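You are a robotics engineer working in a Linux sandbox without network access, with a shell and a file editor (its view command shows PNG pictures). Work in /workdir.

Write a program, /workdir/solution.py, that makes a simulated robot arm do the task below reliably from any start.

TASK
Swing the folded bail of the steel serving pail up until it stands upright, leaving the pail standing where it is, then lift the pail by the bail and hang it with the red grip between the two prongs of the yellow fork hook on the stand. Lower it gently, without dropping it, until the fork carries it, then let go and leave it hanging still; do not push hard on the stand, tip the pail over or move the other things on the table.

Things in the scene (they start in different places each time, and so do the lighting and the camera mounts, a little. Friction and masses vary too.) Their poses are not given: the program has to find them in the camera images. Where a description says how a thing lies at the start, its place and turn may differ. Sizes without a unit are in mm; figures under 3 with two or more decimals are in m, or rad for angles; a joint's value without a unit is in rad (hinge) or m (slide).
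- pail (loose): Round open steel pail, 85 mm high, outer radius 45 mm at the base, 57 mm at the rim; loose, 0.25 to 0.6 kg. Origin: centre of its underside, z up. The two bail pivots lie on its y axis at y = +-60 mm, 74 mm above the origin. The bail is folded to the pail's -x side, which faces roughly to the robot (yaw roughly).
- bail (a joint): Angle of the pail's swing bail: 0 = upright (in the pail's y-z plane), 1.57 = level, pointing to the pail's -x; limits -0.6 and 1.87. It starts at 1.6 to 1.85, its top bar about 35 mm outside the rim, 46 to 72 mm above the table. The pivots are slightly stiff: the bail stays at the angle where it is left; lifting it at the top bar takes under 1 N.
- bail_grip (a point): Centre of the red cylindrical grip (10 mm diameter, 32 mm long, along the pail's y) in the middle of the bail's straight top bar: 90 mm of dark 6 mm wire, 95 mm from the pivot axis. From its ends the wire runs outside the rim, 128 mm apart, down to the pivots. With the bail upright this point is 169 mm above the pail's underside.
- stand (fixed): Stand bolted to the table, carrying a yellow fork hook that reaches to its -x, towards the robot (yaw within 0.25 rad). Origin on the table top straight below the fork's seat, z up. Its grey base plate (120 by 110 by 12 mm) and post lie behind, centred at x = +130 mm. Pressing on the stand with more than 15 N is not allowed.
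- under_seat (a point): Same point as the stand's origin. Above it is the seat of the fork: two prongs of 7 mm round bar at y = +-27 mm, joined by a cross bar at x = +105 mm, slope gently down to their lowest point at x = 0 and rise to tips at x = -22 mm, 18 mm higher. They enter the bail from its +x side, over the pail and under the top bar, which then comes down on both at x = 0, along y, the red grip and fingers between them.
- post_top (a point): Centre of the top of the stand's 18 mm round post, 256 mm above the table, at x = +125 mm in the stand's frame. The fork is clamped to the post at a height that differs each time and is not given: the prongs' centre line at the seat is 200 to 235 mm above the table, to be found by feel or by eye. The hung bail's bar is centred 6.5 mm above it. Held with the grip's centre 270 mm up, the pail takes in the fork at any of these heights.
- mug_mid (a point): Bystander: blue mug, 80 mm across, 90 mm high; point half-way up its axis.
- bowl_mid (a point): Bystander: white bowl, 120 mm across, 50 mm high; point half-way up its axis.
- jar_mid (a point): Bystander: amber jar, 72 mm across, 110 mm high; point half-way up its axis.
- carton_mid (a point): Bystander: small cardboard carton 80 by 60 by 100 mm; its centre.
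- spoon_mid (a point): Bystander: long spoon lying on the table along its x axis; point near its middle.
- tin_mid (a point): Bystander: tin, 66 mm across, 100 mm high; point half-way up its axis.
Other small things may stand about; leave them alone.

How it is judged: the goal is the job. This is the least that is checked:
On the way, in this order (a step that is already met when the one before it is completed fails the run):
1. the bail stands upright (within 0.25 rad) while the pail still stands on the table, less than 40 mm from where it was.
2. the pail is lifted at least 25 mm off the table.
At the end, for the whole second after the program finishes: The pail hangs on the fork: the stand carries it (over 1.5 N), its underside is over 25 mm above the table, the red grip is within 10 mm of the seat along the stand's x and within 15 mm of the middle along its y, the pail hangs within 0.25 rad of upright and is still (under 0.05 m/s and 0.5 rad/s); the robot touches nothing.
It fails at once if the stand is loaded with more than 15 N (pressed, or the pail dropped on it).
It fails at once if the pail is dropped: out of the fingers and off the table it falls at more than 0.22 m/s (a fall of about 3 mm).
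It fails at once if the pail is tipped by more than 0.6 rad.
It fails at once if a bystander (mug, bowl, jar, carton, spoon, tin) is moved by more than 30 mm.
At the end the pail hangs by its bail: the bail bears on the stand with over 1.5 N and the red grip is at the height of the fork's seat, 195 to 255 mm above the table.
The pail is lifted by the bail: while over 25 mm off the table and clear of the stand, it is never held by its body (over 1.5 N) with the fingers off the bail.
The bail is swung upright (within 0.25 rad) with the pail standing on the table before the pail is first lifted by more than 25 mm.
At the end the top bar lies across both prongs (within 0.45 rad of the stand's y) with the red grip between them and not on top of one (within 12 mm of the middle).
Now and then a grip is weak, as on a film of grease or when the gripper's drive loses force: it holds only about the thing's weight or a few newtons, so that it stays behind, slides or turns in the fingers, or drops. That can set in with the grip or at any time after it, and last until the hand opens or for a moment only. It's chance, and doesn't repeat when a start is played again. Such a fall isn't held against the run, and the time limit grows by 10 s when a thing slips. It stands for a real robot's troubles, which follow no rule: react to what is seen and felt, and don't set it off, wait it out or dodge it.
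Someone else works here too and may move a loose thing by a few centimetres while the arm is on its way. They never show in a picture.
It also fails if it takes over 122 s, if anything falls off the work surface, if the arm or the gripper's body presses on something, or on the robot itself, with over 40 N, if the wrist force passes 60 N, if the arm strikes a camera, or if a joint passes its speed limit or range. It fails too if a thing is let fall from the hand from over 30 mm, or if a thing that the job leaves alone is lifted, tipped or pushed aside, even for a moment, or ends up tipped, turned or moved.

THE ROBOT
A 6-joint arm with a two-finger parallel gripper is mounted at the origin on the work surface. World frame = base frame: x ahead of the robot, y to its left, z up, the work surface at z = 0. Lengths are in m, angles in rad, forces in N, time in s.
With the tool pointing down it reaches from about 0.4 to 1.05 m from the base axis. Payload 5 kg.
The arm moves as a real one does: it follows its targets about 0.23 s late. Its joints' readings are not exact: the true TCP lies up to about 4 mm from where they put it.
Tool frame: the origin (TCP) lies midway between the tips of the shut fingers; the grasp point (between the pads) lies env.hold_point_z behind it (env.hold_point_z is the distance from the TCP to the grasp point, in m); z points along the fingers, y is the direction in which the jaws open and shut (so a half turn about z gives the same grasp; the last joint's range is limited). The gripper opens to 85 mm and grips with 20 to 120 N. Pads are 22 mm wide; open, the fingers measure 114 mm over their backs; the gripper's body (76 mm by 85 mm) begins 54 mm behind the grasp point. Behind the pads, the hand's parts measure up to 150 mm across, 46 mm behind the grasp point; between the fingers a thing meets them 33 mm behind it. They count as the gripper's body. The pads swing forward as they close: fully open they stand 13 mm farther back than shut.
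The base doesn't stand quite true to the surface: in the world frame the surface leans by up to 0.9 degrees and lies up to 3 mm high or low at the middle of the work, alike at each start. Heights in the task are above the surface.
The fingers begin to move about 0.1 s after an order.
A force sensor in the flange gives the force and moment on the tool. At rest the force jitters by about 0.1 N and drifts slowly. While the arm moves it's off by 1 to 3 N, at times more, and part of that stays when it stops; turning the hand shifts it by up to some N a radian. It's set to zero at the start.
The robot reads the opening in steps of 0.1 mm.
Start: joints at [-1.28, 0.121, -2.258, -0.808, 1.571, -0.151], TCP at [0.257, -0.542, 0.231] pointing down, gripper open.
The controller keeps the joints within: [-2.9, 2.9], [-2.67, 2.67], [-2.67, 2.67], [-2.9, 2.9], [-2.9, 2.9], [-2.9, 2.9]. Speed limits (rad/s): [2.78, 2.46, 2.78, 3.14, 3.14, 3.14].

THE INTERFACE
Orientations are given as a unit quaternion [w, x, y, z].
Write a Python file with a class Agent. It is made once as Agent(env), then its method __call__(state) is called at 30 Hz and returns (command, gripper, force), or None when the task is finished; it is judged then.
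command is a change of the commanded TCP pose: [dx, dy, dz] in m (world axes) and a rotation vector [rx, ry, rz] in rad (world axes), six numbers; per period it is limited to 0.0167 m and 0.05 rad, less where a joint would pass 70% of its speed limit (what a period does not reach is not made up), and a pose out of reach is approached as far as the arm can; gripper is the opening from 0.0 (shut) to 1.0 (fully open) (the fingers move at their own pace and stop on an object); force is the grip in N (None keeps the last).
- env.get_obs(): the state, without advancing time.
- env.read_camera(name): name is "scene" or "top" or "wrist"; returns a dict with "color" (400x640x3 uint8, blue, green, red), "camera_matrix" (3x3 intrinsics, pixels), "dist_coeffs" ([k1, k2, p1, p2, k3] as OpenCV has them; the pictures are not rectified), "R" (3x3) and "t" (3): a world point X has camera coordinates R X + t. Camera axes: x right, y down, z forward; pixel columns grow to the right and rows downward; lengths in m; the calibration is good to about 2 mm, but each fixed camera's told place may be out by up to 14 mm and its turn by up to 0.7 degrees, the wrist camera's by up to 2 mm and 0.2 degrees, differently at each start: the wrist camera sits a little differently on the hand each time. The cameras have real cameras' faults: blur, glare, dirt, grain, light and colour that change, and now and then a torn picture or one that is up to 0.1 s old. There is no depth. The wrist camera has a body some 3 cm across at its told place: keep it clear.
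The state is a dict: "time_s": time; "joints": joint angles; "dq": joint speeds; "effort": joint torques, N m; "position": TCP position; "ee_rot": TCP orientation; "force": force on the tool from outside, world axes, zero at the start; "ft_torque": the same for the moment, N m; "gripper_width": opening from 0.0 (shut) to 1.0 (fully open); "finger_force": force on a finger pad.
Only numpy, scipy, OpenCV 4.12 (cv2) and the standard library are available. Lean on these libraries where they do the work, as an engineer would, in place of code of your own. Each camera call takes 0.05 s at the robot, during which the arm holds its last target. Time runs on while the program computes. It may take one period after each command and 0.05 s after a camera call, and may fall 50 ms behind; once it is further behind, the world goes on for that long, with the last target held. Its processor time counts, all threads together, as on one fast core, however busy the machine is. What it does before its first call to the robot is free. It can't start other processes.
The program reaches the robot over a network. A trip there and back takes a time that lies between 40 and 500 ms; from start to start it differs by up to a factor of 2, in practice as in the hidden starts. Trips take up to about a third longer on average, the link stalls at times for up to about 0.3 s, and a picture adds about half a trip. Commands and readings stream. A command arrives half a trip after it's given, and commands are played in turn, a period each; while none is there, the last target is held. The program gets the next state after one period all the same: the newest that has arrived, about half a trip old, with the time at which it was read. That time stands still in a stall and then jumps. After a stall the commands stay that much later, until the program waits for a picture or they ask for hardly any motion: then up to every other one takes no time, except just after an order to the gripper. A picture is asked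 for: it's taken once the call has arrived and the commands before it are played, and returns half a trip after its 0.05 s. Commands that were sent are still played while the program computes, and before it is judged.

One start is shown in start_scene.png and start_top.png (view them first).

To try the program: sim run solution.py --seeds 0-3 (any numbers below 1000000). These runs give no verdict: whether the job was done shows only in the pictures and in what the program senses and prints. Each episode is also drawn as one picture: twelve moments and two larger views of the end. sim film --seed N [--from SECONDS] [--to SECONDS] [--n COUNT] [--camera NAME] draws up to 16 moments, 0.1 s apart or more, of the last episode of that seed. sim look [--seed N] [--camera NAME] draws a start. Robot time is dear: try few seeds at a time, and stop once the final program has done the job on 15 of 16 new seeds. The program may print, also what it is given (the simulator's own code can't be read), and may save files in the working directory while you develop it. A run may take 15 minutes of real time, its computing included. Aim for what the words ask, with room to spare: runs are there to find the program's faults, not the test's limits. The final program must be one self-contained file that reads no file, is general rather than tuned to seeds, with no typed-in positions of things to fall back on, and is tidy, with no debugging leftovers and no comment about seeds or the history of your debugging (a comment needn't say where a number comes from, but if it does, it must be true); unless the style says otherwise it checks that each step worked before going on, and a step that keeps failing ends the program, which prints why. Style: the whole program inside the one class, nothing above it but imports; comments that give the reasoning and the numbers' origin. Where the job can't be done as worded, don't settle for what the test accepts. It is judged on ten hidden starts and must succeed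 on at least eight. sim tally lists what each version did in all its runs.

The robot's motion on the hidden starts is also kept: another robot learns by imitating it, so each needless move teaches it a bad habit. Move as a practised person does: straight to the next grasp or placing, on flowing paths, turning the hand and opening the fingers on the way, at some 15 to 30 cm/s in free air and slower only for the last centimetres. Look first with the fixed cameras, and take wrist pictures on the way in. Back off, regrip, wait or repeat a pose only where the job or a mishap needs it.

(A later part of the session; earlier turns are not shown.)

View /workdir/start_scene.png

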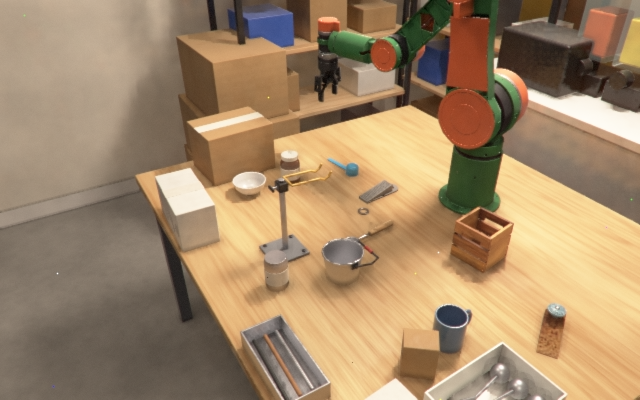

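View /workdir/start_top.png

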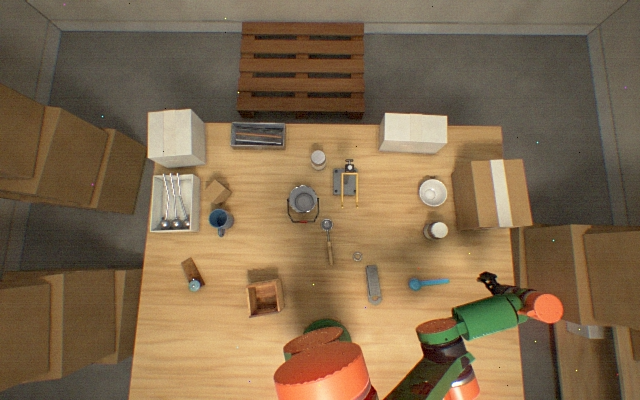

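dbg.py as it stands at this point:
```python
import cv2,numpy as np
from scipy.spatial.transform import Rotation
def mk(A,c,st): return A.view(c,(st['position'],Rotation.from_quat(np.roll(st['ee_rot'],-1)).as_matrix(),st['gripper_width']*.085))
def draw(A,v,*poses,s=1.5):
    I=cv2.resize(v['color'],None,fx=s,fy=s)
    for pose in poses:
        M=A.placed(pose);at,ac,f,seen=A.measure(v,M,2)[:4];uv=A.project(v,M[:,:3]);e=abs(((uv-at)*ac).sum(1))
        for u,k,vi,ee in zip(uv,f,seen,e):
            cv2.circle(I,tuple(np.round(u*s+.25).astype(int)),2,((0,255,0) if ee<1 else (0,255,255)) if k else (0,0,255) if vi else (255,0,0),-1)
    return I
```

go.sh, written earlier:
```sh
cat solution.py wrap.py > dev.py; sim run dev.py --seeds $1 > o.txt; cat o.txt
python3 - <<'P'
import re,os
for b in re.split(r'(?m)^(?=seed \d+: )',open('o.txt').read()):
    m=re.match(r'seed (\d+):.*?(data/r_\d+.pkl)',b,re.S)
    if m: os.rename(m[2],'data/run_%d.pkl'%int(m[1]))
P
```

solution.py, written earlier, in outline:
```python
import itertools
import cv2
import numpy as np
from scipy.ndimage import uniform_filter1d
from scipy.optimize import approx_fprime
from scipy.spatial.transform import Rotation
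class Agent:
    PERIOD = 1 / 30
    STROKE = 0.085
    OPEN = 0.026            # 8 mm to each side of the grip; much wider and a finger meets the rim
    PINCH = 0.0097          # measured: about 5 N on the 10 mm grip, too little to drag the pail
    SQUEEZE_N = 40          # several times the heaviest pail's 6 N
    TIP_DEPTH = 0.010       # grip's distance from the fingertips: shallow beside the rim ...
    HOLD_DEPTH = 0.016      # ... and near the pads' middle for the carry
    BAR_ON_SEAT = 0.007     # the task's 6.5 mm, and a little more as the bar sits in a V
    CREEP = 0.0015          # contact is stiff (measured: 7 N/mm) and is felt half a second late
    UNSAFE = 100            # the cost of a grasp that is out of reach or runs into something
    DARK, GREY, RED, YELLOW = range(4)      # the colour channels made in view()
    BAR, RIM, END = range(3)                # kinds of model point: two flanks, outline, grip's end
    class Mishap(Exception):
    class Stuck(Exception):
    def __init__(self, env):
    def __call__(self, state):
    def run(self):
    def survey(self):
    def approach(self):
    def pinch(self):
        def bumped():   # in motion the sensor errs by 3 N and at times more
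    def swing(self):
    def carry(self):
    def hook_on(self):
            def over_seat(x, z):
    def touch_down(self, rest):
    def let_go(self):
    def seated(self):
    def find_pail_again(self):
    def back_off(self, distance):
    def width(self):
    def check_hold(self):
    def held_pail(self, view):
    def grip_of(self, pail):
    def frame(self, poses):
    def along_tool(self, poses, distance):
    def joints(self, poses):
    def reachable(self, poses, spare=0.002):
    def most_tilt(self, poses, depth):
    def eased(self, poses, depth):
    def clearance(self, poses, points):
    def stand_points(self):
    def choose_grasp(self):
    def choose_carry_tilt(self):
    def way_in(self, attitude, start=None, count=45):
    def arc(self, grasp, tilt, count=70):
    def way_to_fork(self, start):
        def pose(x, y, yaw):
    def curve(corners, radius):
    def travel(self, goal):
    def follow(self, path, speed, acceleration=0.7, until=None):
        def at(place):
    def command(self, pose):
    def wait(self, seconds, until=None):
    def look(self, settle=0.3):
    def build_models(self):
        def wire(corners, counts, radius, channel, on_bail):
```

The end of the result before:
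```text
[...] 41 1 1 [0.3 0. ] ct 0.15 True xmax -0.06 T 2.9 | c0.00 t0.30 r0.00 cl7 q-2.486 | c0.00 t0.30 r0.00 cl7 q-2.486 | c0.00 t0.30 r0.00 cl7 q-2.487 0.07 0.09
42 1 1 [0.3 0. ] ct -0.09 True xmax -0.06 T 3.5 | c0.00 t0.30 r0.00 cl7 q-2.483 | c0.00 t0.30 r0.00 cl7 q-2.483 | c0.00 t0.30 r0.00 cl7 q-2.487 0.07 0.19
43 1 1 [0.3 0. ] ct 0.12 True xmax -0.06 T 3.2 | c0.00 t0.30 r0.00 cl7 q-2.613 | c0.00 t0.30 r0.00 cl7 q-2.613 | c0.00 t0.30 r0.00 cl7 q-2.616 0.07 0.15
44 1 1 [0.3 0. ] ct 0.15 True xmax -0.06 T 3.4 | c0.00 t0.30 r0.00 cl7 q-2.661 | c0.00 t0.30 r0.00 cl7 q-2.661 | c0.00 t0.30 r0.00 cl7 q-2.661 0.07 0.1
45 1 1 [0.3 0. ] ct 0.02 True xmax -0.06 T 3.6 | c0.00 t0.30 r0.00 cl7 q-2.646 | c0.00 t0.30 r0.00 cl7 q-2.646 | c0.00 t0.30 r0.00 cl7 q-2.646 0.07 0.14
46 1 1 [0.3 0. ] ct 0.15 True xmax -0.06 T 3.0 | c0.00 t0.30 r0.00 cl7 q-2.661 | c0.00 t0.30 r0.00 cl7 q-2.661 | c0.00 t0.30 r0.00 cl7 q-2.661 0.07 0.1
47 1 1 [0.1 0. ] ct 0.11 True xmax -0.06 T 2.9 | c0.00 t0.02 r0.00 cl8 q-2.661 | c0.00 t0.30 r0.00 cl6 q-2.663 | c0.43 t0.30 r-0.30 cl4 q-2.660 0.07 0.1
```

```bash
cd /workdir; cat > an.py <<'E'
import sys,pickle,numpy as np,cv2
from solution import Agent
from dbg import draw
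np.set_printoptions(precision=1,suppress=True,linewidth=200)
rows=[]
for sd in sys.argv[1:]:
    F,L,side=pickle.load(open('data/run_%s.pkl'%sd,'rb'));A=Agent(None);A.side=side;print('== seed',sd,'side',side);ims={}
    for tag,v,g,sp,re,(p,sh),t in F:
        s=''
        if v['hand'] and len(p)==5 and tag in('swing','hook_on'): s='inhand %s'%((A.grip_of(p)-v['hand'][0])@v['hand'][1]*1e3)
        if len(p)==4: fk=p
        if tag=='let_go': s='off %s'%((A.grip_of(p)-fk[:3])@A.turn(fk[3])*1e3)
        print('  %-8s %.1f'%(tag[:8],t),p*1e3,'%.2f'%sh,s)
        if v['hand']: ims.setdefault(t,[A.view(v,.005,v['hand'])]).append(p)
    T=[l for l in L if l[0]=='touch_down']
    if T:
        f=np.array([l[1]['force'][2] for l in T]);z=np.array([l[1]['position'][2] for l in T]);k=len(f)-1
        base=np.median(f[12:-6]) if len(f)>22 else f[0]
        while k>0 and f[k]>base+.7:k-=1
        G=[l[1]['force'][2] for l in L if l[0]=='let_go'][:25]
        print('  contact %.1f mm below creep start, creep %.1fs base %.1f peak +%.1f'%((T[0][2][2]-z[k])*1e3,len(T)/30,base,max(G+list(f))-base))
    S=[l[1] for l in L if l[0]=='swing']
    print('  pinch N',np.array([s['finger_force'] for s in S[:55:9]]),'grasp att',[l[2][4:] for l in L if l[0]=='swing'][:1],'carry',L[-1][2][4:],'track',(L[-1][1]['position']-L[-1][2][:3])*1e3)
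    I=[cv2.resize(draw(A,*x),(480,300),interpolation=cv2.INTER_AREA) for x in ims.values()]
    I+=[np.zeros((300,480,3),np.uint8)]*(-len(I)%4);rows+=[np.hstack(I[i:i+4]) for i in range(0,len(I),4)]
cv2.imwrite('m.png',np.vstack(rows))
E
bash go.sh 1,2,6,28; python3 an.py 1 2 6 28
```

View /workdir/m.png

```text
seed 1: ran (23.43 s, 0.29 s of it while the program computed)
  peaks (forces smoothed over 0.04 s; joint_speed as a share of its limit): {'wrist_N': 5.82, 'joint_speed': 0.24}
  printed:
    At 8.4 s: the bail does not stand upright in the fingers.
    Giving up: the fork's seat was not found.
    data/r_602606.pkl appro 0.0 pinch 2.9 swing 4.8 find_ 8.4 appro 9.9 pinch 11.5 swing 13.3 carry 15.2 hook_ 18.7
seed 2: ran (23.52 s, 0.12 s of it while the program computed)
  peaks (forces smoothed over 0.04 s; joint_speed as a share of its limit): {'wrist_N': 9.89, 'joint_speed': 0.25}; upsets: ['pail was moved 19 mm at 3.4 s']
  printed:
    Done: the pail hangs on the fork.
    data/r_378430.pkl appro 0.0 pinch 4.2 swing 6.1 carry 8.4 hook_ 11.2 touch 13.3 let_g 20.0
seed 6: ran (29.18 s, 0.31 s of it while the program computed)
  peaks (forces smoothed over 0.04 s; joint_speed as a share of its limit): {'wrist_N': 6.93, 'joint_speed': 0.37}
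  printed:
    At 9.5 s: the bail does not stand upright in the fingers.
    Done: the pail hangs on the fork.
    data/r_534739.pkl appro 0.0 pinch 3.9 swing 5.7 find_ 9.5 appro 10.9 pinch 12.4 swing 14.3 carry 15.5 hook_ 17.5 touch 19.8 let_g 25.8
seed 28: ran (32.73 s, 0.3 s of it while the program computed)
  peaks (forces smoothed over 0.04 s; joint_speed as a share of its limit): {'wrist_N': 7.57, 'joint_speed': 0.35}
  printed:
    At 10.0 s: the bail does not stand upright in the fingers.
    Done: the pail hangs on the fork.
    data/r_249543.pkl appro 0.0 pinch 4.6 swing 6.3 find_ 10.0 appro 11.4 pinch 12.7 swing 14.4 carry 15.7 hook_ 18.8 touch 23.1 let_g 29.5
seed 1 drawn, picture: /workdir/pics/film_55_1.png
seed 2 drawn, picture: /workdir/pics/film_55_2.png
seed 6 drawn, picture: /workdir/pics/film_55_6.png
seed 28 drawn, picture: /workdir/pics/film_55_28.png
4 run
== seed 1 side -1
           0.0 [ 606.5 -221.8   -0.1  398.  1720.3] 1.00 
           0.0 [518.6 301.9 218.  -52.2] 0.98 
  approach 2.9 [ 615.7 -241.5   -0.3  385.7    0. ] 0.86 
  swing    6.9 [ 608.9 -244.7   -8.2  379.1  -79.1] 0.35 inhand [ 0.5  1.2 -7.9]
  swing    7.3 [ 611.7 -235.   -27.   349.2 -102.7] 0.24 inhand [-7.2 -4.3 12.2]
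  find_pai 9.9 [ 616.  -241.3   -2.6  375.9  726.6] 0.96 
  approach 11.5 [ 616.5 -240.9   -2.4  372.2    0. ] 0.94 
  swing    14.8 [ 616.9 -237.6   -9.   386.     6.3] 0.47 inhand [-2.8 -0.  -9.4]
  swing    15.2 [ 617.1 -237.5   -8.6  392.3   -5.2] 0.65 inhand [-2.9 -1.4 -9.5]
  hook_on  19.4 [524.6 281.5 224.4 -51. ] 0.95 
  hook_on  19.4 [463.3 310.4  80.1 -22.2   8.5] 0.44 inhand [-5.6 -3.5  0.4]
  hook_on  20.4 [524.9 281.3 225.  -53.3] 1.00 
  hook_on  20.4 [459.7 323.1  80.5 -13.5 -25.2] 0.47 inhand [-6.2 -3.1 -0. ]
  hook_on  21.5 [525.9 281.3 224.  -47.8] 1.00 
  hook_on  21.5 [464.6 335.6  79.  -31.5  24.7] 0.49 inhand [-6.8 -3.1  1.5]
  pinch N [ 2.5  2.7  2.6  2.6  2.5  2.6 38.9] grasp att [array([0.3, 0. ])] carry [0.1 0. ] track [ -0.  -12.    0.1]
== seed 2 side 1
           0.0 [ 650.2  130.5   -0.  -394.2 1720.8] 0.99 
           0.0 [ 568.8 -264.   218.  -216.6] 0.86 
  approach 4.2 [ 651.5  115.7   -0.5 -406.3    0. ] 0.85 
  swing    8.4 [ 648.8  113.7  -10.  -430.5    2.7] 0.80 inhand [-2.9 -3.4 -6.9]
  hook_on  11.9 [ 546.7 -263.3  215.  -225.6] 0.96 
  hook_on  11.9 [ 510.  -250.6   89.6 -218.4   15.3] 0.51 inhand [ 0.5 -0.3 -9.8]
  let_go   22.1 [ 548.  -264.9   51.7 -226.3    9.4] 0.75 off [ 0.7 -1.2  5.7]
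  contact 7.6 mm below creep start, creep 6.7s base -4.1 peak +7.9
  pinch N [1.7 2.9 2.9 2.8 2.8 2.8 2.8] grasp att [array([0.3, 0. ])] carry [0.1 0. ] track [ 1.8  0.2 -4.3]
== seed 6 side 1
           0.0 [ 502.9  103.8    0.   -78.7 1718.2] 1.00 
           0.0 [583.4 -92.4 218.  -79.9] 1.00 
  approach 3.9 [506.2 108.2  -1.  -79.6   0. ] 0.85 
  swing    7.9 [509.6 110.7  -5.2 -35.7   8.9] 0.27 inhand [  2.7   1.7 -11.5]
  swing    8.3 [509.9 109.3  -9.6 -86.8  15.5] 0.38 inhand [ 1.4  0.8 -7.2]
  find_pai 10.9 [503.4 107.5  -2.3 -40.9 305. ] 0.99 
  approach 12.4 [503.4 107.6  -1.3 -44.1   0. ] 0.95 
  swing    15.5 [503.2 106.6  -2.6 -68.   28.8] 0.68 inhand [ -0.9  -3.1 -15.1]
  hook_on  18.2 [585.5 -90.7 200.2 -81.1] 0.91 
  hook_on  18.2 [ 523.3  -85.8   93.9 -104.    34.2] 0.77 inhand [  1.9  -1.5 -14.2]
  let_go   27.8 [590.8 -92.2  37.6 -76.3  36.5] 0.64 off [ 1.9 -1.2  6.3]
  contact 7.7 mm below creep start, creep 6.0s base -5.4 peak +7.5
  pinch N [1.4 2.7 2.9 2.6 2.6 2.5 2.4] grasp att [array([-0.2,  0. ])] carry [0.1 0. ] track [ 1.5  0.4 -3. ]
== seed 28 side 1
           0.0 [ 666.7  230.9   -0.1 -449.  1725.8] 0.99 
           0.0 [ 466.2 -130.6  218.   228.5] 1.00 
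  approach 4.6 [ 672.8  214.9   -0.6 -465.8    0. ] 0.89 
  swing    8.6 [ 675.4  212.4   -8.9 -465.2   78.7] 0.22 inhand [-1.1 -3.1 -7.1]
  swing    8.9 [ 674.9  211.6  -10.8 -469.3   65.7] 0.20 inhand [-1.9 -1.8 -5.4]
  find_pai 11.4 [ 671.3  215.5  -11.4 -458.1   10.6] 0.69 
  approach 12.7 [ 672.1  215.8   -2.3 -468.1    0. ] 0.91 
  swing    15.3 [ 670.5  213.9   -6.7 -457.7   14.8] 0.48 inhand [ -2.4  -1.5 -11.4]
  swing    15.7 [ 668.3  211.3  -14.9 -439.    21.3] 0.67 inhand [-5.8 -2.1 -3.1]
  hook_on  19.4 [ 465.2 -144.6  206.5  221.6] 0.55 
  hook_on  19.4 [453.7 -93.2 202.4 223. ] 0.45 
  hook_on  19.4 [ 409.5 -144.1   93.2  241.4   13. ] 0.53 inhand [ -0.4  -0.8 -13.1]
  hook_on  20.5 [ 465.3 -143.8  209.1  220.3] 0.57 
  hook_on  20.5 [ 467.6 -147.   193.5  216.4] 0.45 
  hook_on  20.5 [ 409.3 -157.7   91.7  240.3    9.8] 0.49 inhand [ -1.9  -0.9 -11.7]
  hook_on  21.5 [ 465.3 -144.2  208.3  217.7] 0.70 
  hook_on  21.5 [ 409.3 -169.6   91.8  239.3    9.8] 0.70 inhand [ -1.7  -0.9 -11.8]
  let_go   31.3 [ 467.6 -144.    41.6  223.3   19.3] 0.75 off [ 0.5 -0.3  2.2]
  contact 8.5 mm below creep start, creep 6.5s base -3.5 peak +6.1
  pinch N [1.1 2.7 3.2 3.  2.9 2.9 2.9] grasp att [array([0.3, 0. ])] carry [-0.1  0. ] track [ 0.5 -0.8 -1.6]
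```

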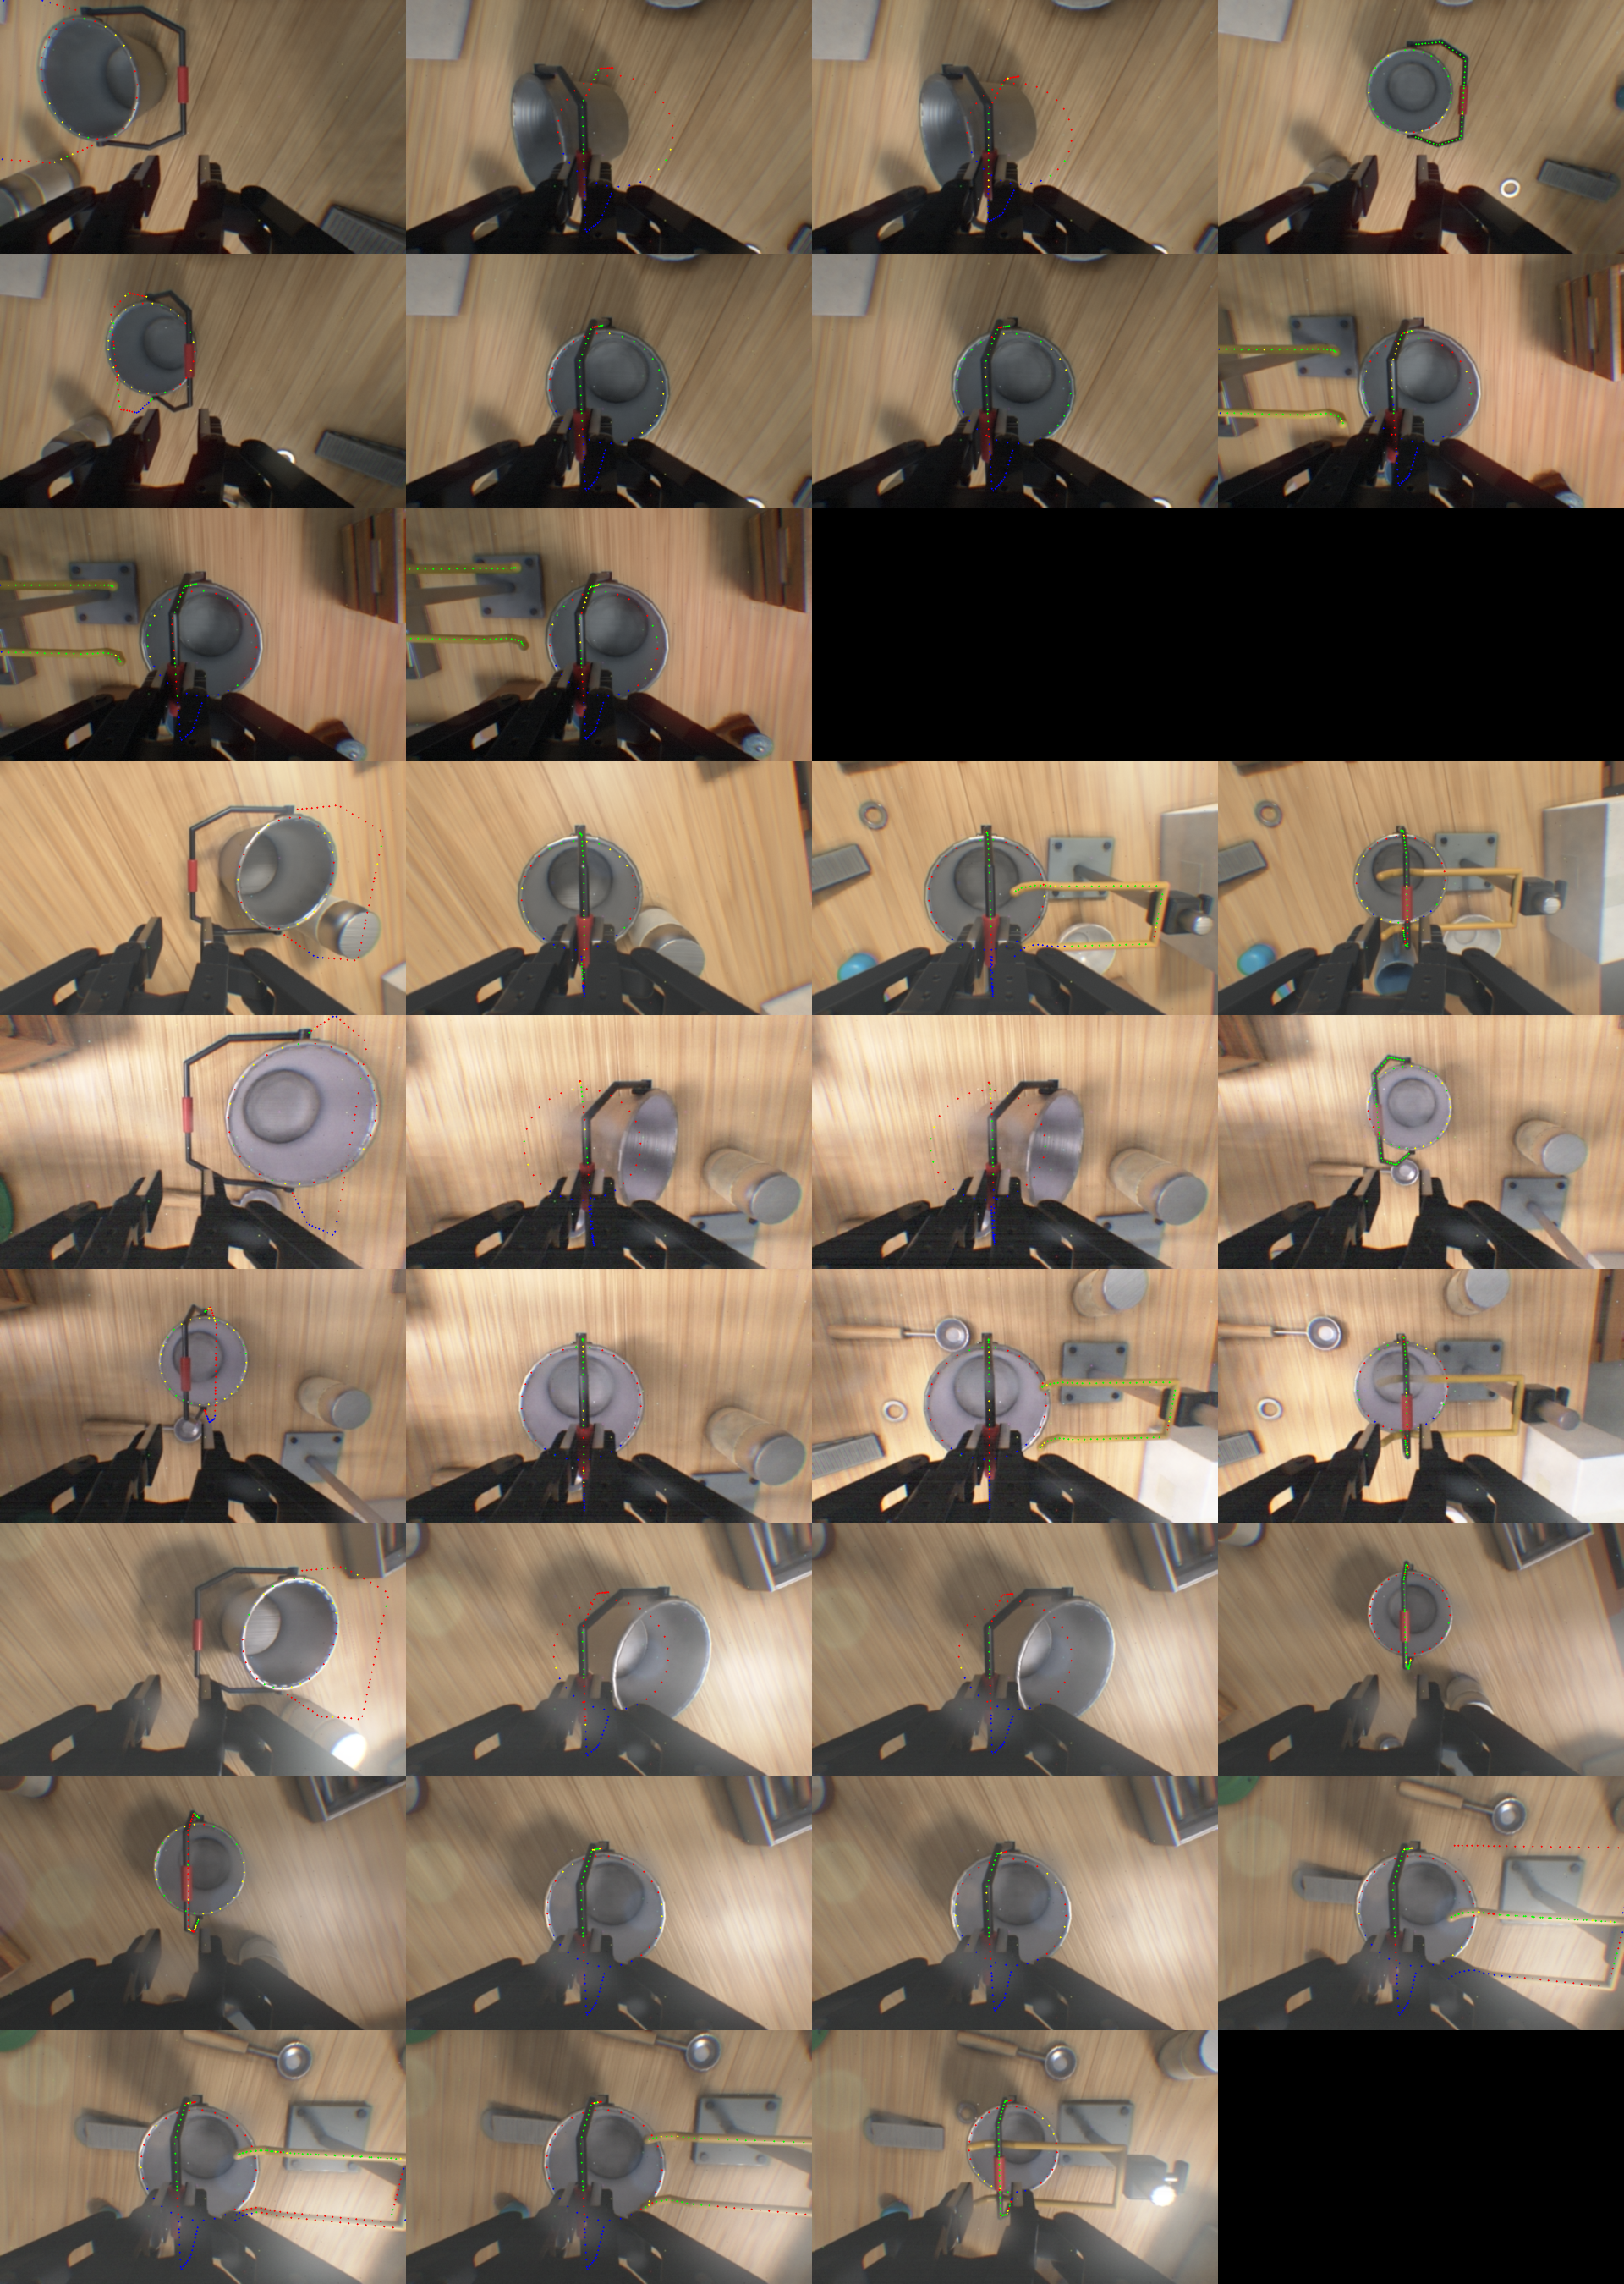

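```bash
cd /workdir; sim film --seed 1 --from 4.8 --to 7.8 --n 16 --camera wrist; cat > exp3.py <<'E'

_B=Agent
class Agent(_B):
    def run(s):
        s.survey();yield from s.approach();yield from s.pinch()
        P=s.pail.copy()
        def at(th,out=0.):
            g=s.grip_of(np.r_[P[:4],th])+out*s.turn(P[3])@[-np.sin(th),0,np.cos(th)]
            p=s.along_tool(np.r_[g,P[3],0,0],.01);return p
        h=s.hand.copy();tl=min(h[4],.3)
        def at2(th):
            p=np.r_[s.grip_of(np.r_[P[:4],th]),P[3],tl,0];return s.along_tool(p,.01)
        yield from s.follow(np.array([at2(t) for t in np.linspace(P[4],1.15,30)]),.05)
        yield from s.wait(.4);s.opening=.0115;yield from s.wait(.8)
        t=s.turn(P[3])@[np.cos(1.1),0,np.sin(1.1)];f0=s.state['force']@t
        for a,b in((1.15,1.05),(1.05,1.15)):
            r=[]
            for th in np.linspace(a,b,75):
                yield s.command(at2(th));r.append(s.state['force']@t-f0)
            print(np.round(np.reshape(r,(15,5)).mean(1),2))
E
cat solution.py exp3.py > probe3.py; sim run probe3.py --seeds 1,28
```

```text
picture: /workdir/pics/part_0_1.png
seed 1: ran (13.55 s, 0.05 s of it while the program computed)
  peaks (forces smoothed over 0.04 s; joint_speed as a share of its limit): {'wrist_N': 2.54, 'joint_speed': 0.24}
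  printed:
    [-0.06  0.08 -0.05 -0.06  0.59  0.48  0.79  0.51  0.18  0.07  0.12 -0.13
      0.04  0.25 -0.24]
    [ 0.5   0.41 -0.25 -0.27 -0.08  0.53  0.39  0.62  0.91  0.75  0.69  0.99
      0.95  0.73  0.92]
seed 28: ran (15.52 s, 0.09 s of it while the program computed)
  peaks (forces smoothed over 0.04 s; joint_speed as a share of its limit): {'wrist_N': 3.07, 'joint_speed': 0.35}
  printed:
    [-0.06 -0.13 -0.04 -0.42 -0.79 -0.77 -0.46 -0.3  -0.55 -0.5  -0.45 -0.09
     -0.04 -0.14  0.01]
    [-0.22 -0.55 -0.58 -0.75 -0.19  0.51  0.51  0.84  0.74  0.79  1.12  1.52
      1.51  1.59  1.36]
seed 1 drawn, picture: /workdir/pics/film_57_1.png
seed 28 drawn, picture: /workdir/pics/film_57_28.png
2 run
```

View /workdir/pics/part_0_1.png

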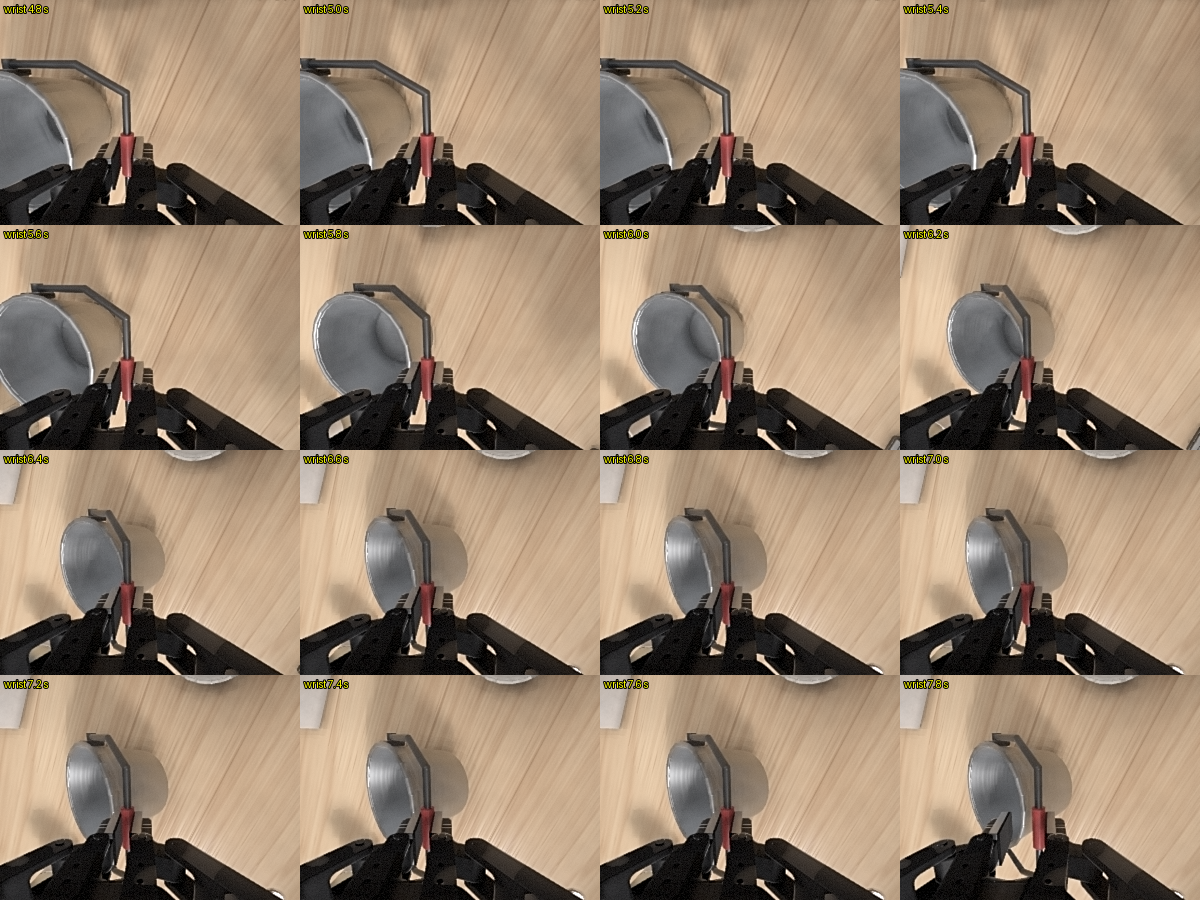

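```bash
cd /workdir; cat > planar.py <<'E'
import numpy as np,sys
from multiprocessing import Pool
def sim(st,n=240,seed=0):
    r=np.random.default_rng(seed);U=lambda a,b:r.uniform(a,b,n)
    m=np.where(np.arange(n)%2,U(.25,.3),U(.25,.6));mb=.03;mp=m-mb;tp=U(.025,.06);mut=U(.3,1);mup=U(.6,1.3);th0=U(1.6,1.85)
    ex,ez,eth=r.normal(0,.0015,n),r.normal(0,.002,n),r.normal(0,.02,n)
    q=np.zeros((4,n));q[3]=th0;v=np.zeros((4,n)) # pivot dx,dz, alpha(forward), beta(back from upright)
    dt=1e-4;T=st.get('T',1.8);N=int((T+.6)/dt);sg=np.zeros((2,n));sp=np.zeros((2,n));sj=np.zeros(n)
    amax=np.zeros(n);amin=np.zeros(n);dmin=np.ones(n);Ip=mp*.0026
    the=th0+eth;px=ex+.095*(np.sin(the)-np.sin(th0));pz=ez-.095*(np.cos(the)-np.cos(th0));prev=None
    for i in range(N):
        t=i*dt-.2;u=np.clip(t/T,0,1);u=.5*u+.5*u*u*(3-2*u);th=the*(1-u)
        phi,dep,out,N0=st['f'](th,the);N0=N0*min(1,i*dt/.1);out=out-.001*np.sin(np.pi*u)
        zx,zz=np.sin(phi),-np.cos(phi);nx,nz=np.cos(phi),np.sin(phi)
        hx=px*min(1,i*dt/.1)+(px-ex)*(1-min(1,i*dt/.1))-(.095+out)*np.sin(th)+dep*zx;hz=pz+(.095+out)*np.cos(th)+dep*zz
        if prev is None: prev=(hx,hz,phi)
        vhx,vhz,wh=(hx-prev[0])/dt,(hz-prev[1])/dt,(phi-prev[2])/dt;prev=(hx,hz,phi)
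        sa,ca,sb,cb=np.sin(q[2]),np.cos(q[2]),np.sin(q[3]),np.cos(q[3])
        F=np.zeros((4,n));F[1]-=m*9.81;cx,cz=-.036*sa,-.036*ca;F[2]+=mp*9.81*cx;F[3]+=mb*9.81*.06*sb
        for k,e in enumerate((.045,-.045)):
            rx,rz=e*ca-.074*sa,-e*sa-.074*ca;z=q[1]+.074+rz;vx=v[0]+v[2]*rz;vz=v[1]-v[2]*rx
            fn=np.maximum(0,-2e4*z-30*vz)*(z<0);sg[k]=np.clip(sg[k]-1e4*vx*dt,-mut*fn,mut*fn);ft=np.clip(sg[k]-10*vx,-mut*fn,mut*fn)
            F[0]+=ft;F[1]+=fn;F[2]+=ft*rz-fn*rx
        w=v[3]+v[2];sj=np.clip(sj-20*w*dt,-tp,tp);tj=np.clip(sj-.02*w,-tp,tp);F[2]+=tj;F[3]+=tj
        gx,gz=q[0]-.095*sb,q[1]+.095*cb;dx,dz=gx-hx,gz-hz
        vx=v[0]-.095*cb*v[3]-(vhx-wh*dz);vz=v[1]-.095*sb*v[3]-(vhz+wh*dx)
        y=dx*nx+dz*nz;d=-(dx*zx+dz*zz);vy=vx*nx+vz*nz;va=vx*zx+vz*zz;fx=fz=0
        for k,s in enumerate((1,-1)):
            pen=N0+s*1e4*y;fn=np.maximum(0,pen+s*8*vy)*(pen>0)*(d>0);slip=va-s*.005*(v[3]-wh)
            sp[k]=np.clip(sp[k]-1e4*slip*dt,-mup*fn,mup*fn);ft=np.clip(sp[k]-5*slip,-mup*fn,mup*fn)
            fx=fx-s*fn*nx+ft*zx;fz=fz-s*fn*nz+ft*zz;F[3]-=s*.005*ft
        F[0]+=fx;F[1]+=fz;F[3]+=-.095*(cb*fx+sb*fz)
        # masses: pail COM offset couples x,z,alpha ; bail treated as light
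        I=Ip+mp*.036**2;a_,b_=mp*cz,-mp*cx
        al=(F[2]-(a_*F[0]+b_*F[1])/m)/(I-(a_*a_+b_*b_)/m)
        v[0]+=dt*(F[0]-a_*al)/m;v[1]+=dt*(F[1]-b_*al)/m;v[2]+=dt*al;v[3]+=dt*F[3]/1.6e-4;q+=v*dt
        amax=np.maximum(amax,q[2]);amin=np.minimum(amin,q[2]);dmin=np.minimum(dmin,d)
    P=lambda x:np.round(np.percentile(x,[50,90,100]),3)
    return '%-28s tip>.3: %3d lost %3d fwd %s back %s move %s dmin %s dend %s endtilt %s'%(st['n'],(amax>.3).sum(),(dmin<0).sum(),P(amax),P(-amin),P(abs(q[0])*1e3).round(),-P(-dmin*1e3).round(),-P(-d*1e3).round(),P(abs(q[2])))
def ip(th,x,y): return np.interp(th,x,y)
def old(th,t0):
    u=1-th/t0;b=u*u*(3-2*u);return .3-.15*b,.01+.006*b,0*th,2.7+0*th
def mk(n,lo=.15,hi=.3,a=.85,b=.3,out=.002,d0=.012,N0=2.7,N1=2.7,roll=1,T=1.8,N2=None):
    def f(th,t0):
        phi=ip(th,[0,b,a,2],[.15,lo,hi,hi]);rel=(t0-np.maximum(th,b))-(hi-ip(np.maximum(th,b),[b,a],[lo,hi]))
        d=d0-roll*.005*rel;k=ip(th,[0,b],[1,0]);o=out*ip(th,[0,b,a,1.5],[0,1,1,0])
        return phi,d+(.016-d)*k,o,ip(th,[b-.05,b,a,a+.05],[N0 if N2 is None else N2,N1,N1,N0])
    return dict(n=n,f=f,T=T)
S=[dict(n='old',f=old),mk('roll only',out=0),mk('roll+2'),mk('roll+4',out=.004),mk('roll+2 rot.3',lo=0),mk('roll+2 rot.55',lo=-.25),mk('roll+4 rot.55',lo=-.25,out=.004),mk('roll+2 rot.55 firm',lo=-.25,N1=15),
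 mk('roll+4 rot.55 firm',lo=-.25,N1=15,out=.004),mk('roll+3 rot.4 firm',lo=-.1,a=.75,b=.35,N1=15,out=.003),mk('roll+3 rot.55 5N',lo=-.25,N0=5,N1=5,out=.003),mk('roll+3 rot.55 8N',lo=-.25,N0=8,N1=8,out=.003)]
def run(i): return sim(S[i])
if __name__=='__main__':
    for l in Pool(4).map(run,range(len(S))): print(l)
E
time OMP_NUM_THREADS=1 python3 planar.py
```

```text
old                          tip>.3: 210 lost   0 fwd [0.707 0.748 0.785] back [0.002 0.012 0.043] move [59. 63. 67.] dmin [7. 4. 1.] dend [8. 5. 1.] endtilt [0.707 0.747 0.784]
roll only                    tip>.3:  88 lost   0 fwd [0.049 0.481 0.77 ] back [0.002 0.014 0.086] move [ 6. 40. 64.] dmin [7. 4. 0.] dend [16. 10.  6.] endtilt [0.001 0.481 0.769]
roll+2                       tip>.3:  31 lost   1 fwd [0.021 0.341 0.733] back [0.003 0.017 0.112] move [ 5. 29. 60.] dmin [ 6.  3. -0.] dend [16. 12.  3.] endtilt [0.001 0.341 0.732]
roll+4                       tip>.3:  13 lost   2 fwd [0.031 0.126 0.4  ] back [0.004 0.031 0.138] move [ 9. 21. 45.] dmin [ 6.  3. -2.] dend [16. 11.  2.] endtilt [0.    0.001 0.399]
roll+2 rot.3                 tip>.3:  33 lost   0 fwd [0.023 0.349 0.76 ] back [0.003 0.017 0.112] move [ 5. 29. 62.] dmin [7. 4. 1.] dend [16. 11.  3.] endtilt [0.001 0.348 0.759]
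roll+2 rot.55                tip>.3:  32 lost   0 fwd [0.023 0.357 0.749] back [0.003 0.019 0.111] move [ 6. 31. 64.] dmin [8. 5. 2.] dend [16. 11.  3.] endtilt [0.001 0.356 0.747]
roll+4 rot.55                tip>.3:   7 lost   0 fwd [0.031 0.113 0.714] back [0.003 0.03  0.137] move [ 9. 20. 63.] dmin [7. 5. 1.] dend [15. 11.  2.] endtilt [0.001 0.001 0.712]
roll+2 rot.55 firm           tip>.3:  47 lost   0 fwd [0.079 0.535 0.758] back [0.004 0.019 0.103] move [ 6. 52. 64.] dmin [8. 6. 3.] dend [15. 11.  6.] endtilt [0.001 0.534 0.756]
roll+4 rot.55 firm           tip>.3:  33 lost   0 fwd [0.113 0.338 0.76 ] back [0.005 0.032 0.127] move [10. 23. 62.] dmin [8. 6. 3.] dend [16. 11.  6.] endtilt [0.001 0.337 0.759]
roll+3 rot.4 firm            tip>.3:  35 lost   0 fwd [0.083 0.336 0.77 ] back [0.005 0.026 0.122] move [ 8. 25. 63.] dmin [8. 5. 2.] dend [16. 11.  6.] endtilt [0.001 0.335 0.769]
roll+3 rot.55 5N             tip>.3:  26 lost   0 fwd [0.049 0.321 0.772] back [0.004 0.023 0.097] move [ 7. 25. 65.] dmin [8. 5. 2.] dend [16. 11.  6.] endtilt [0.001 0.321 0.77 ]
roll+3 rot.55 8N             tip>.3:  61 lost   0 fwd [0.101 0.664 0.915] back [0.004 0.023 0.079] move [10. 59. 64.] dmin [8. 5. 2.] dend [14.  9.  5.] endtilt [0.001 0.663 0.913]

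real	0m17.154s
user	1m5.649s
sys	0m0.055s
```

```bash
cd /workdir; which gcc cc clang; cat > pl2.py <<'E'
from planar import *
X=[0,.15,.3,.55,.8,1.1,1.5,1.9]
def pr(n,out,N,phi=(.15,.2,.25,.3,.3,.3,.3,.3),d0=.012,roll=1,T=1.8):
    def f(th,t0):
        p=ip(th,X,phi);rel=(t0-th)-(ip(t0,X,phi)-p)
        return p,d0-roll*.005*rel,1e-3*ip(th,X,out),ip(th,X,N)
    return dict(n=n,f=f,T=T)
L=[2.7]*8;C=[-7,-7,-7,-7,-7,2.7,2.7,2.7];C2=[-7,-7,-7,2.7,2.7,2.7,2.7,2.7];W=[1.5]*8
rot=(.15,0,-.1,.05,.3,.3,.3,.3);rot2=(-.15,-.15,-.15,.07,.3,.3,.3,.3);hi=(.15,.15,.25,.5,.6,.5,.3,.3)
S=[pr('L 2',(2,2,2,2,2,1,0,0),L),pr('L 4',(4,4,4,4,3,2,0,0),L),pr('L 6',(6,6,6,6,4,2,0,0),L),pr('L 4 ret',(-3,1,4,4,3,1,0,0),L),pr('L 6 ret',(-3,2,6,6,3,0,0,0),L),pr('L 8 ret',(-3,3,8,7,3,0,0,0),L),
pr('C 0',(0,0,0,0,0,0,0,0),C),pr('C 2',(-3,1,2,2,1,0,0,0),C),pr('C 4',(-3,2,4,3,2,0,0,0),C),pr('C 4 rot',(-3,2,4,3,2,0,0,0),C,rot),pr('C 4 hi',(-3,2,4,3,2,0,0,0),C,hi),pr('C2 6',(-3,2,6,6,3,0,0,0),C2),
pr('L 6 rot',(-3,2,6,6,3,0,0,0),L,rot),pr('L 6 rot2',(-3,2,6,6,3,0,0,0),L,rot2),pr('W 6 rot',(-3,2,6,6,3,0,0,0),W,rot),pr('5N 6 rot',(-3,2,6,6,3,0,0,0),[5]*8,rot),
pr('10N 8 rot',(-3,3,8,7,3,0,0,0),[2,2,10,10,10,5,5,5],rot),pr('L 8 rot',(-3,3,8,7,3,0,0,0),L,rot),pr('L 6 hi',(-3,2,6,6,3,0,0,0),L,hi),pr('W 6',(-3,2,6,6,3,0,0,0),W)]
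def run(i): return sim(S[i])
for l in Pool(4).map(run,range(len(S))): print(l)
E
time OMP_NUM_THREADS=1 python3 pl2.py
```

```text
L 2                          tip>.3:  29 lost   3 fwd [0.072 0.342 0.53 ] back [0.002 0.026 0.195] move [ 3. 25. 44.] dmin [ 5.  2. -3.] dend [ 5.  2. -3.] endtilt [0.061 0.341 0.529]
L 4                          tip>.3:  10 lost  11 fwd [0.107 0.201 0.398] back [0.002 0.038 0.213] move [ 3.  9. 26.] dmin [  4.   1. -22.] dend [  4.   1. -22.] endtilt [0.088 0.199 0.397]
L 6                          tip>.3:  15 lost  21 fwd [0.144 0.26  0.433] back [0.003 0.063 0.213] move [ 4. 12. 37.] dmin [  4.   0. -12.] dend [  4.   0. -12.] endtilt [0.126 0.255 0.432]
L 4 ret                      tip>.3:  10 lost   5 fwd [0.038 0.127 0.394] back [0.002 0.025 0.135] move [ 9. 19. 36.] dmin [   5.    2. -187.] dend [ 7.  3. -0.] endtilt [0.001 0.033 0.393]
L 6 ret                      tip>.3:  10 lost   8 fwd [0.064 0.149 0.419] back [0.002 0.025 0.156] move [14. 23. 38.] dmin [   4.    1. -185.] dend [   6.    2. -173.] endtilt [0.    0.05  0.419]
L 8 ret                      tip>.3:  13 lost  14 fwd [0.096 0.179 0.455] back [0.002 0.029 0.166] move [19. 29. 42.] dmin [   4.    1. -187.] dend [ 6.  2. -4.] endtilt [0.    0.075 0.454]
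C 0                          tip>.3:  45 lost  15 fwd [0.015 0.433 0.544] back [0.002 0.013 0.063] move [ 1. 35. 45.] dmin [  5.   1. -22.] dend [  5.   1. -22.] endtilt [0.001 0.431 0.543]
C 2                          tip>.3:  20 lost  22 fwd [0.015 0.111 3.177] back [0.002 0.014 0.065] move [  1.   4. 140.] dmin [   4.    0. -333.] dend [   8.    4. -333.] endtilt [1.000e-03 1.000e-03 2.865e+00]
C 4                          tip>.3:   5 lost  62 fwd [0.017 0.052 0.448] back [0.002 0.017 0.068] move [ 1.  3. 37.] dmin [   2.   -6. -187.] dend [   8.   -2. -167.] endtilt [0.001 0.001 0.448]
C 4 rot                      tip>.3:   5 lost  35 fwd [0.015 0.048 0.458] back [0.002 0.019 0.068] move [ 1.  3. 38.] dmin [   3.   -9. -183.] dend [  8.   2. -26.] endtilt [0.001 0.001 0.457]
C 4 hi                       tip>.3:   2 lost  61 fwd [0.017 0.049 0.33 ] back [0.002 0.02  0.069] move [ 1.  3. 27.] dmin [   2.   -9. -181.] dend [   8.   -4. -181.] endtilt [0.001 0.001 0.329]
C2 6                         tip>.3:  17 lost  39 fwd [0.018 0.128 0.567] back [0.002 0.025 0.156] move [10. 18. 34.] dmin [   3.   -3. -189.] dend [   7.    3. -181.] endtilt [0.001 0.001 0.566]
L 6 rot                      tip>.3:  10 lost   6 fwd [0.072 0.159 0.422] back [0.002 0.025 0.153] move [13. 23. 33.] dmin [   5.    2. -184.] dend [ 7.  3. -1.] endtilt [0.001 0.06  0.421]
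L 6 rot2                     tip>.3:  10 lost   2 fwd [0.069 0.144 0.432] back [0.002 0.025 0.153] move [14. 23. 33.] dmin [ 6.  3. -6.] dend [ 8.  4. -5.] endtilt [0.001 0.043 0.432]
W 6 rot                      tip>.3:   4 lost  24 fwd [0.046 0.133 0.372] back [0.002 0.024 0.174] move [10. 21. 35.] dmin [   5.    0. -185.] dend [  7.   2. -19.] endtilt [0.001 0.031 0.371]
5N 6 rot                     tip>.3:  31 lost   2 fwd [0.118 0.344 0.713] back [0.002 0.022 0.126] move [14. 25. 50.] dmin [ 6.  3. -1.] dend [ 7.  3. -1.] endtilt [0.001 0.34  0.713]
10N 8 rot                    tip>.3: 119 lost   6 fwd [0.283 0.701 0.784] back [0.003 0.024 0.124] move [20. 41. 48.] dmin [ 7.  3. -9.] dend [10.  4. -7.] endtilt [0.091 0.7   0.783]
L 8 rot                      tip>.3:  11 lost   9 fwd [0.107 0.193 0.459] back [0.002 0.03  0.162] move [19. 28. 41.] dmin [   5.    2. -186.] dend [  6.   2. -18.] endtilt [0.001 0.085 0.459]
L 6 hi                       tip>.3:   5 lost   8 fwd [0.055 0.13  0.401] back [0.002 0.03  0.161] move [14. 24. 38.] dmin [   4.    1. -184.] dend [ 6.  2. -4.] endtilt [0.001 0.042 0.401]
W 6                          tip>.3:   4 lost  35 fwd [0.044 0.13  0.446] back [0.002 0.022 0.179] move [10. 23. 37.] dmin [   3.   -5. -187.] dend [   7.    1. -105.] endtilt [0.001 0.018 0.363]
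which: no gcc in (/usr/local/sbin:/usr/local/bin:/usr/sbin:/usr/bin:/sbin:/bin)
which: no cc in (/usr/local/sbin:/usr/local/bin:/usr/sbin:/usr/bin:/sbin:/bin)
which: no clang in (/usr/local/sbin:/usr/local/bin:/usr/sbin:/usr/bin:/sbin:/bin)

real	0m30.780s
user	1m41.943s
sys	0m0.076s
```

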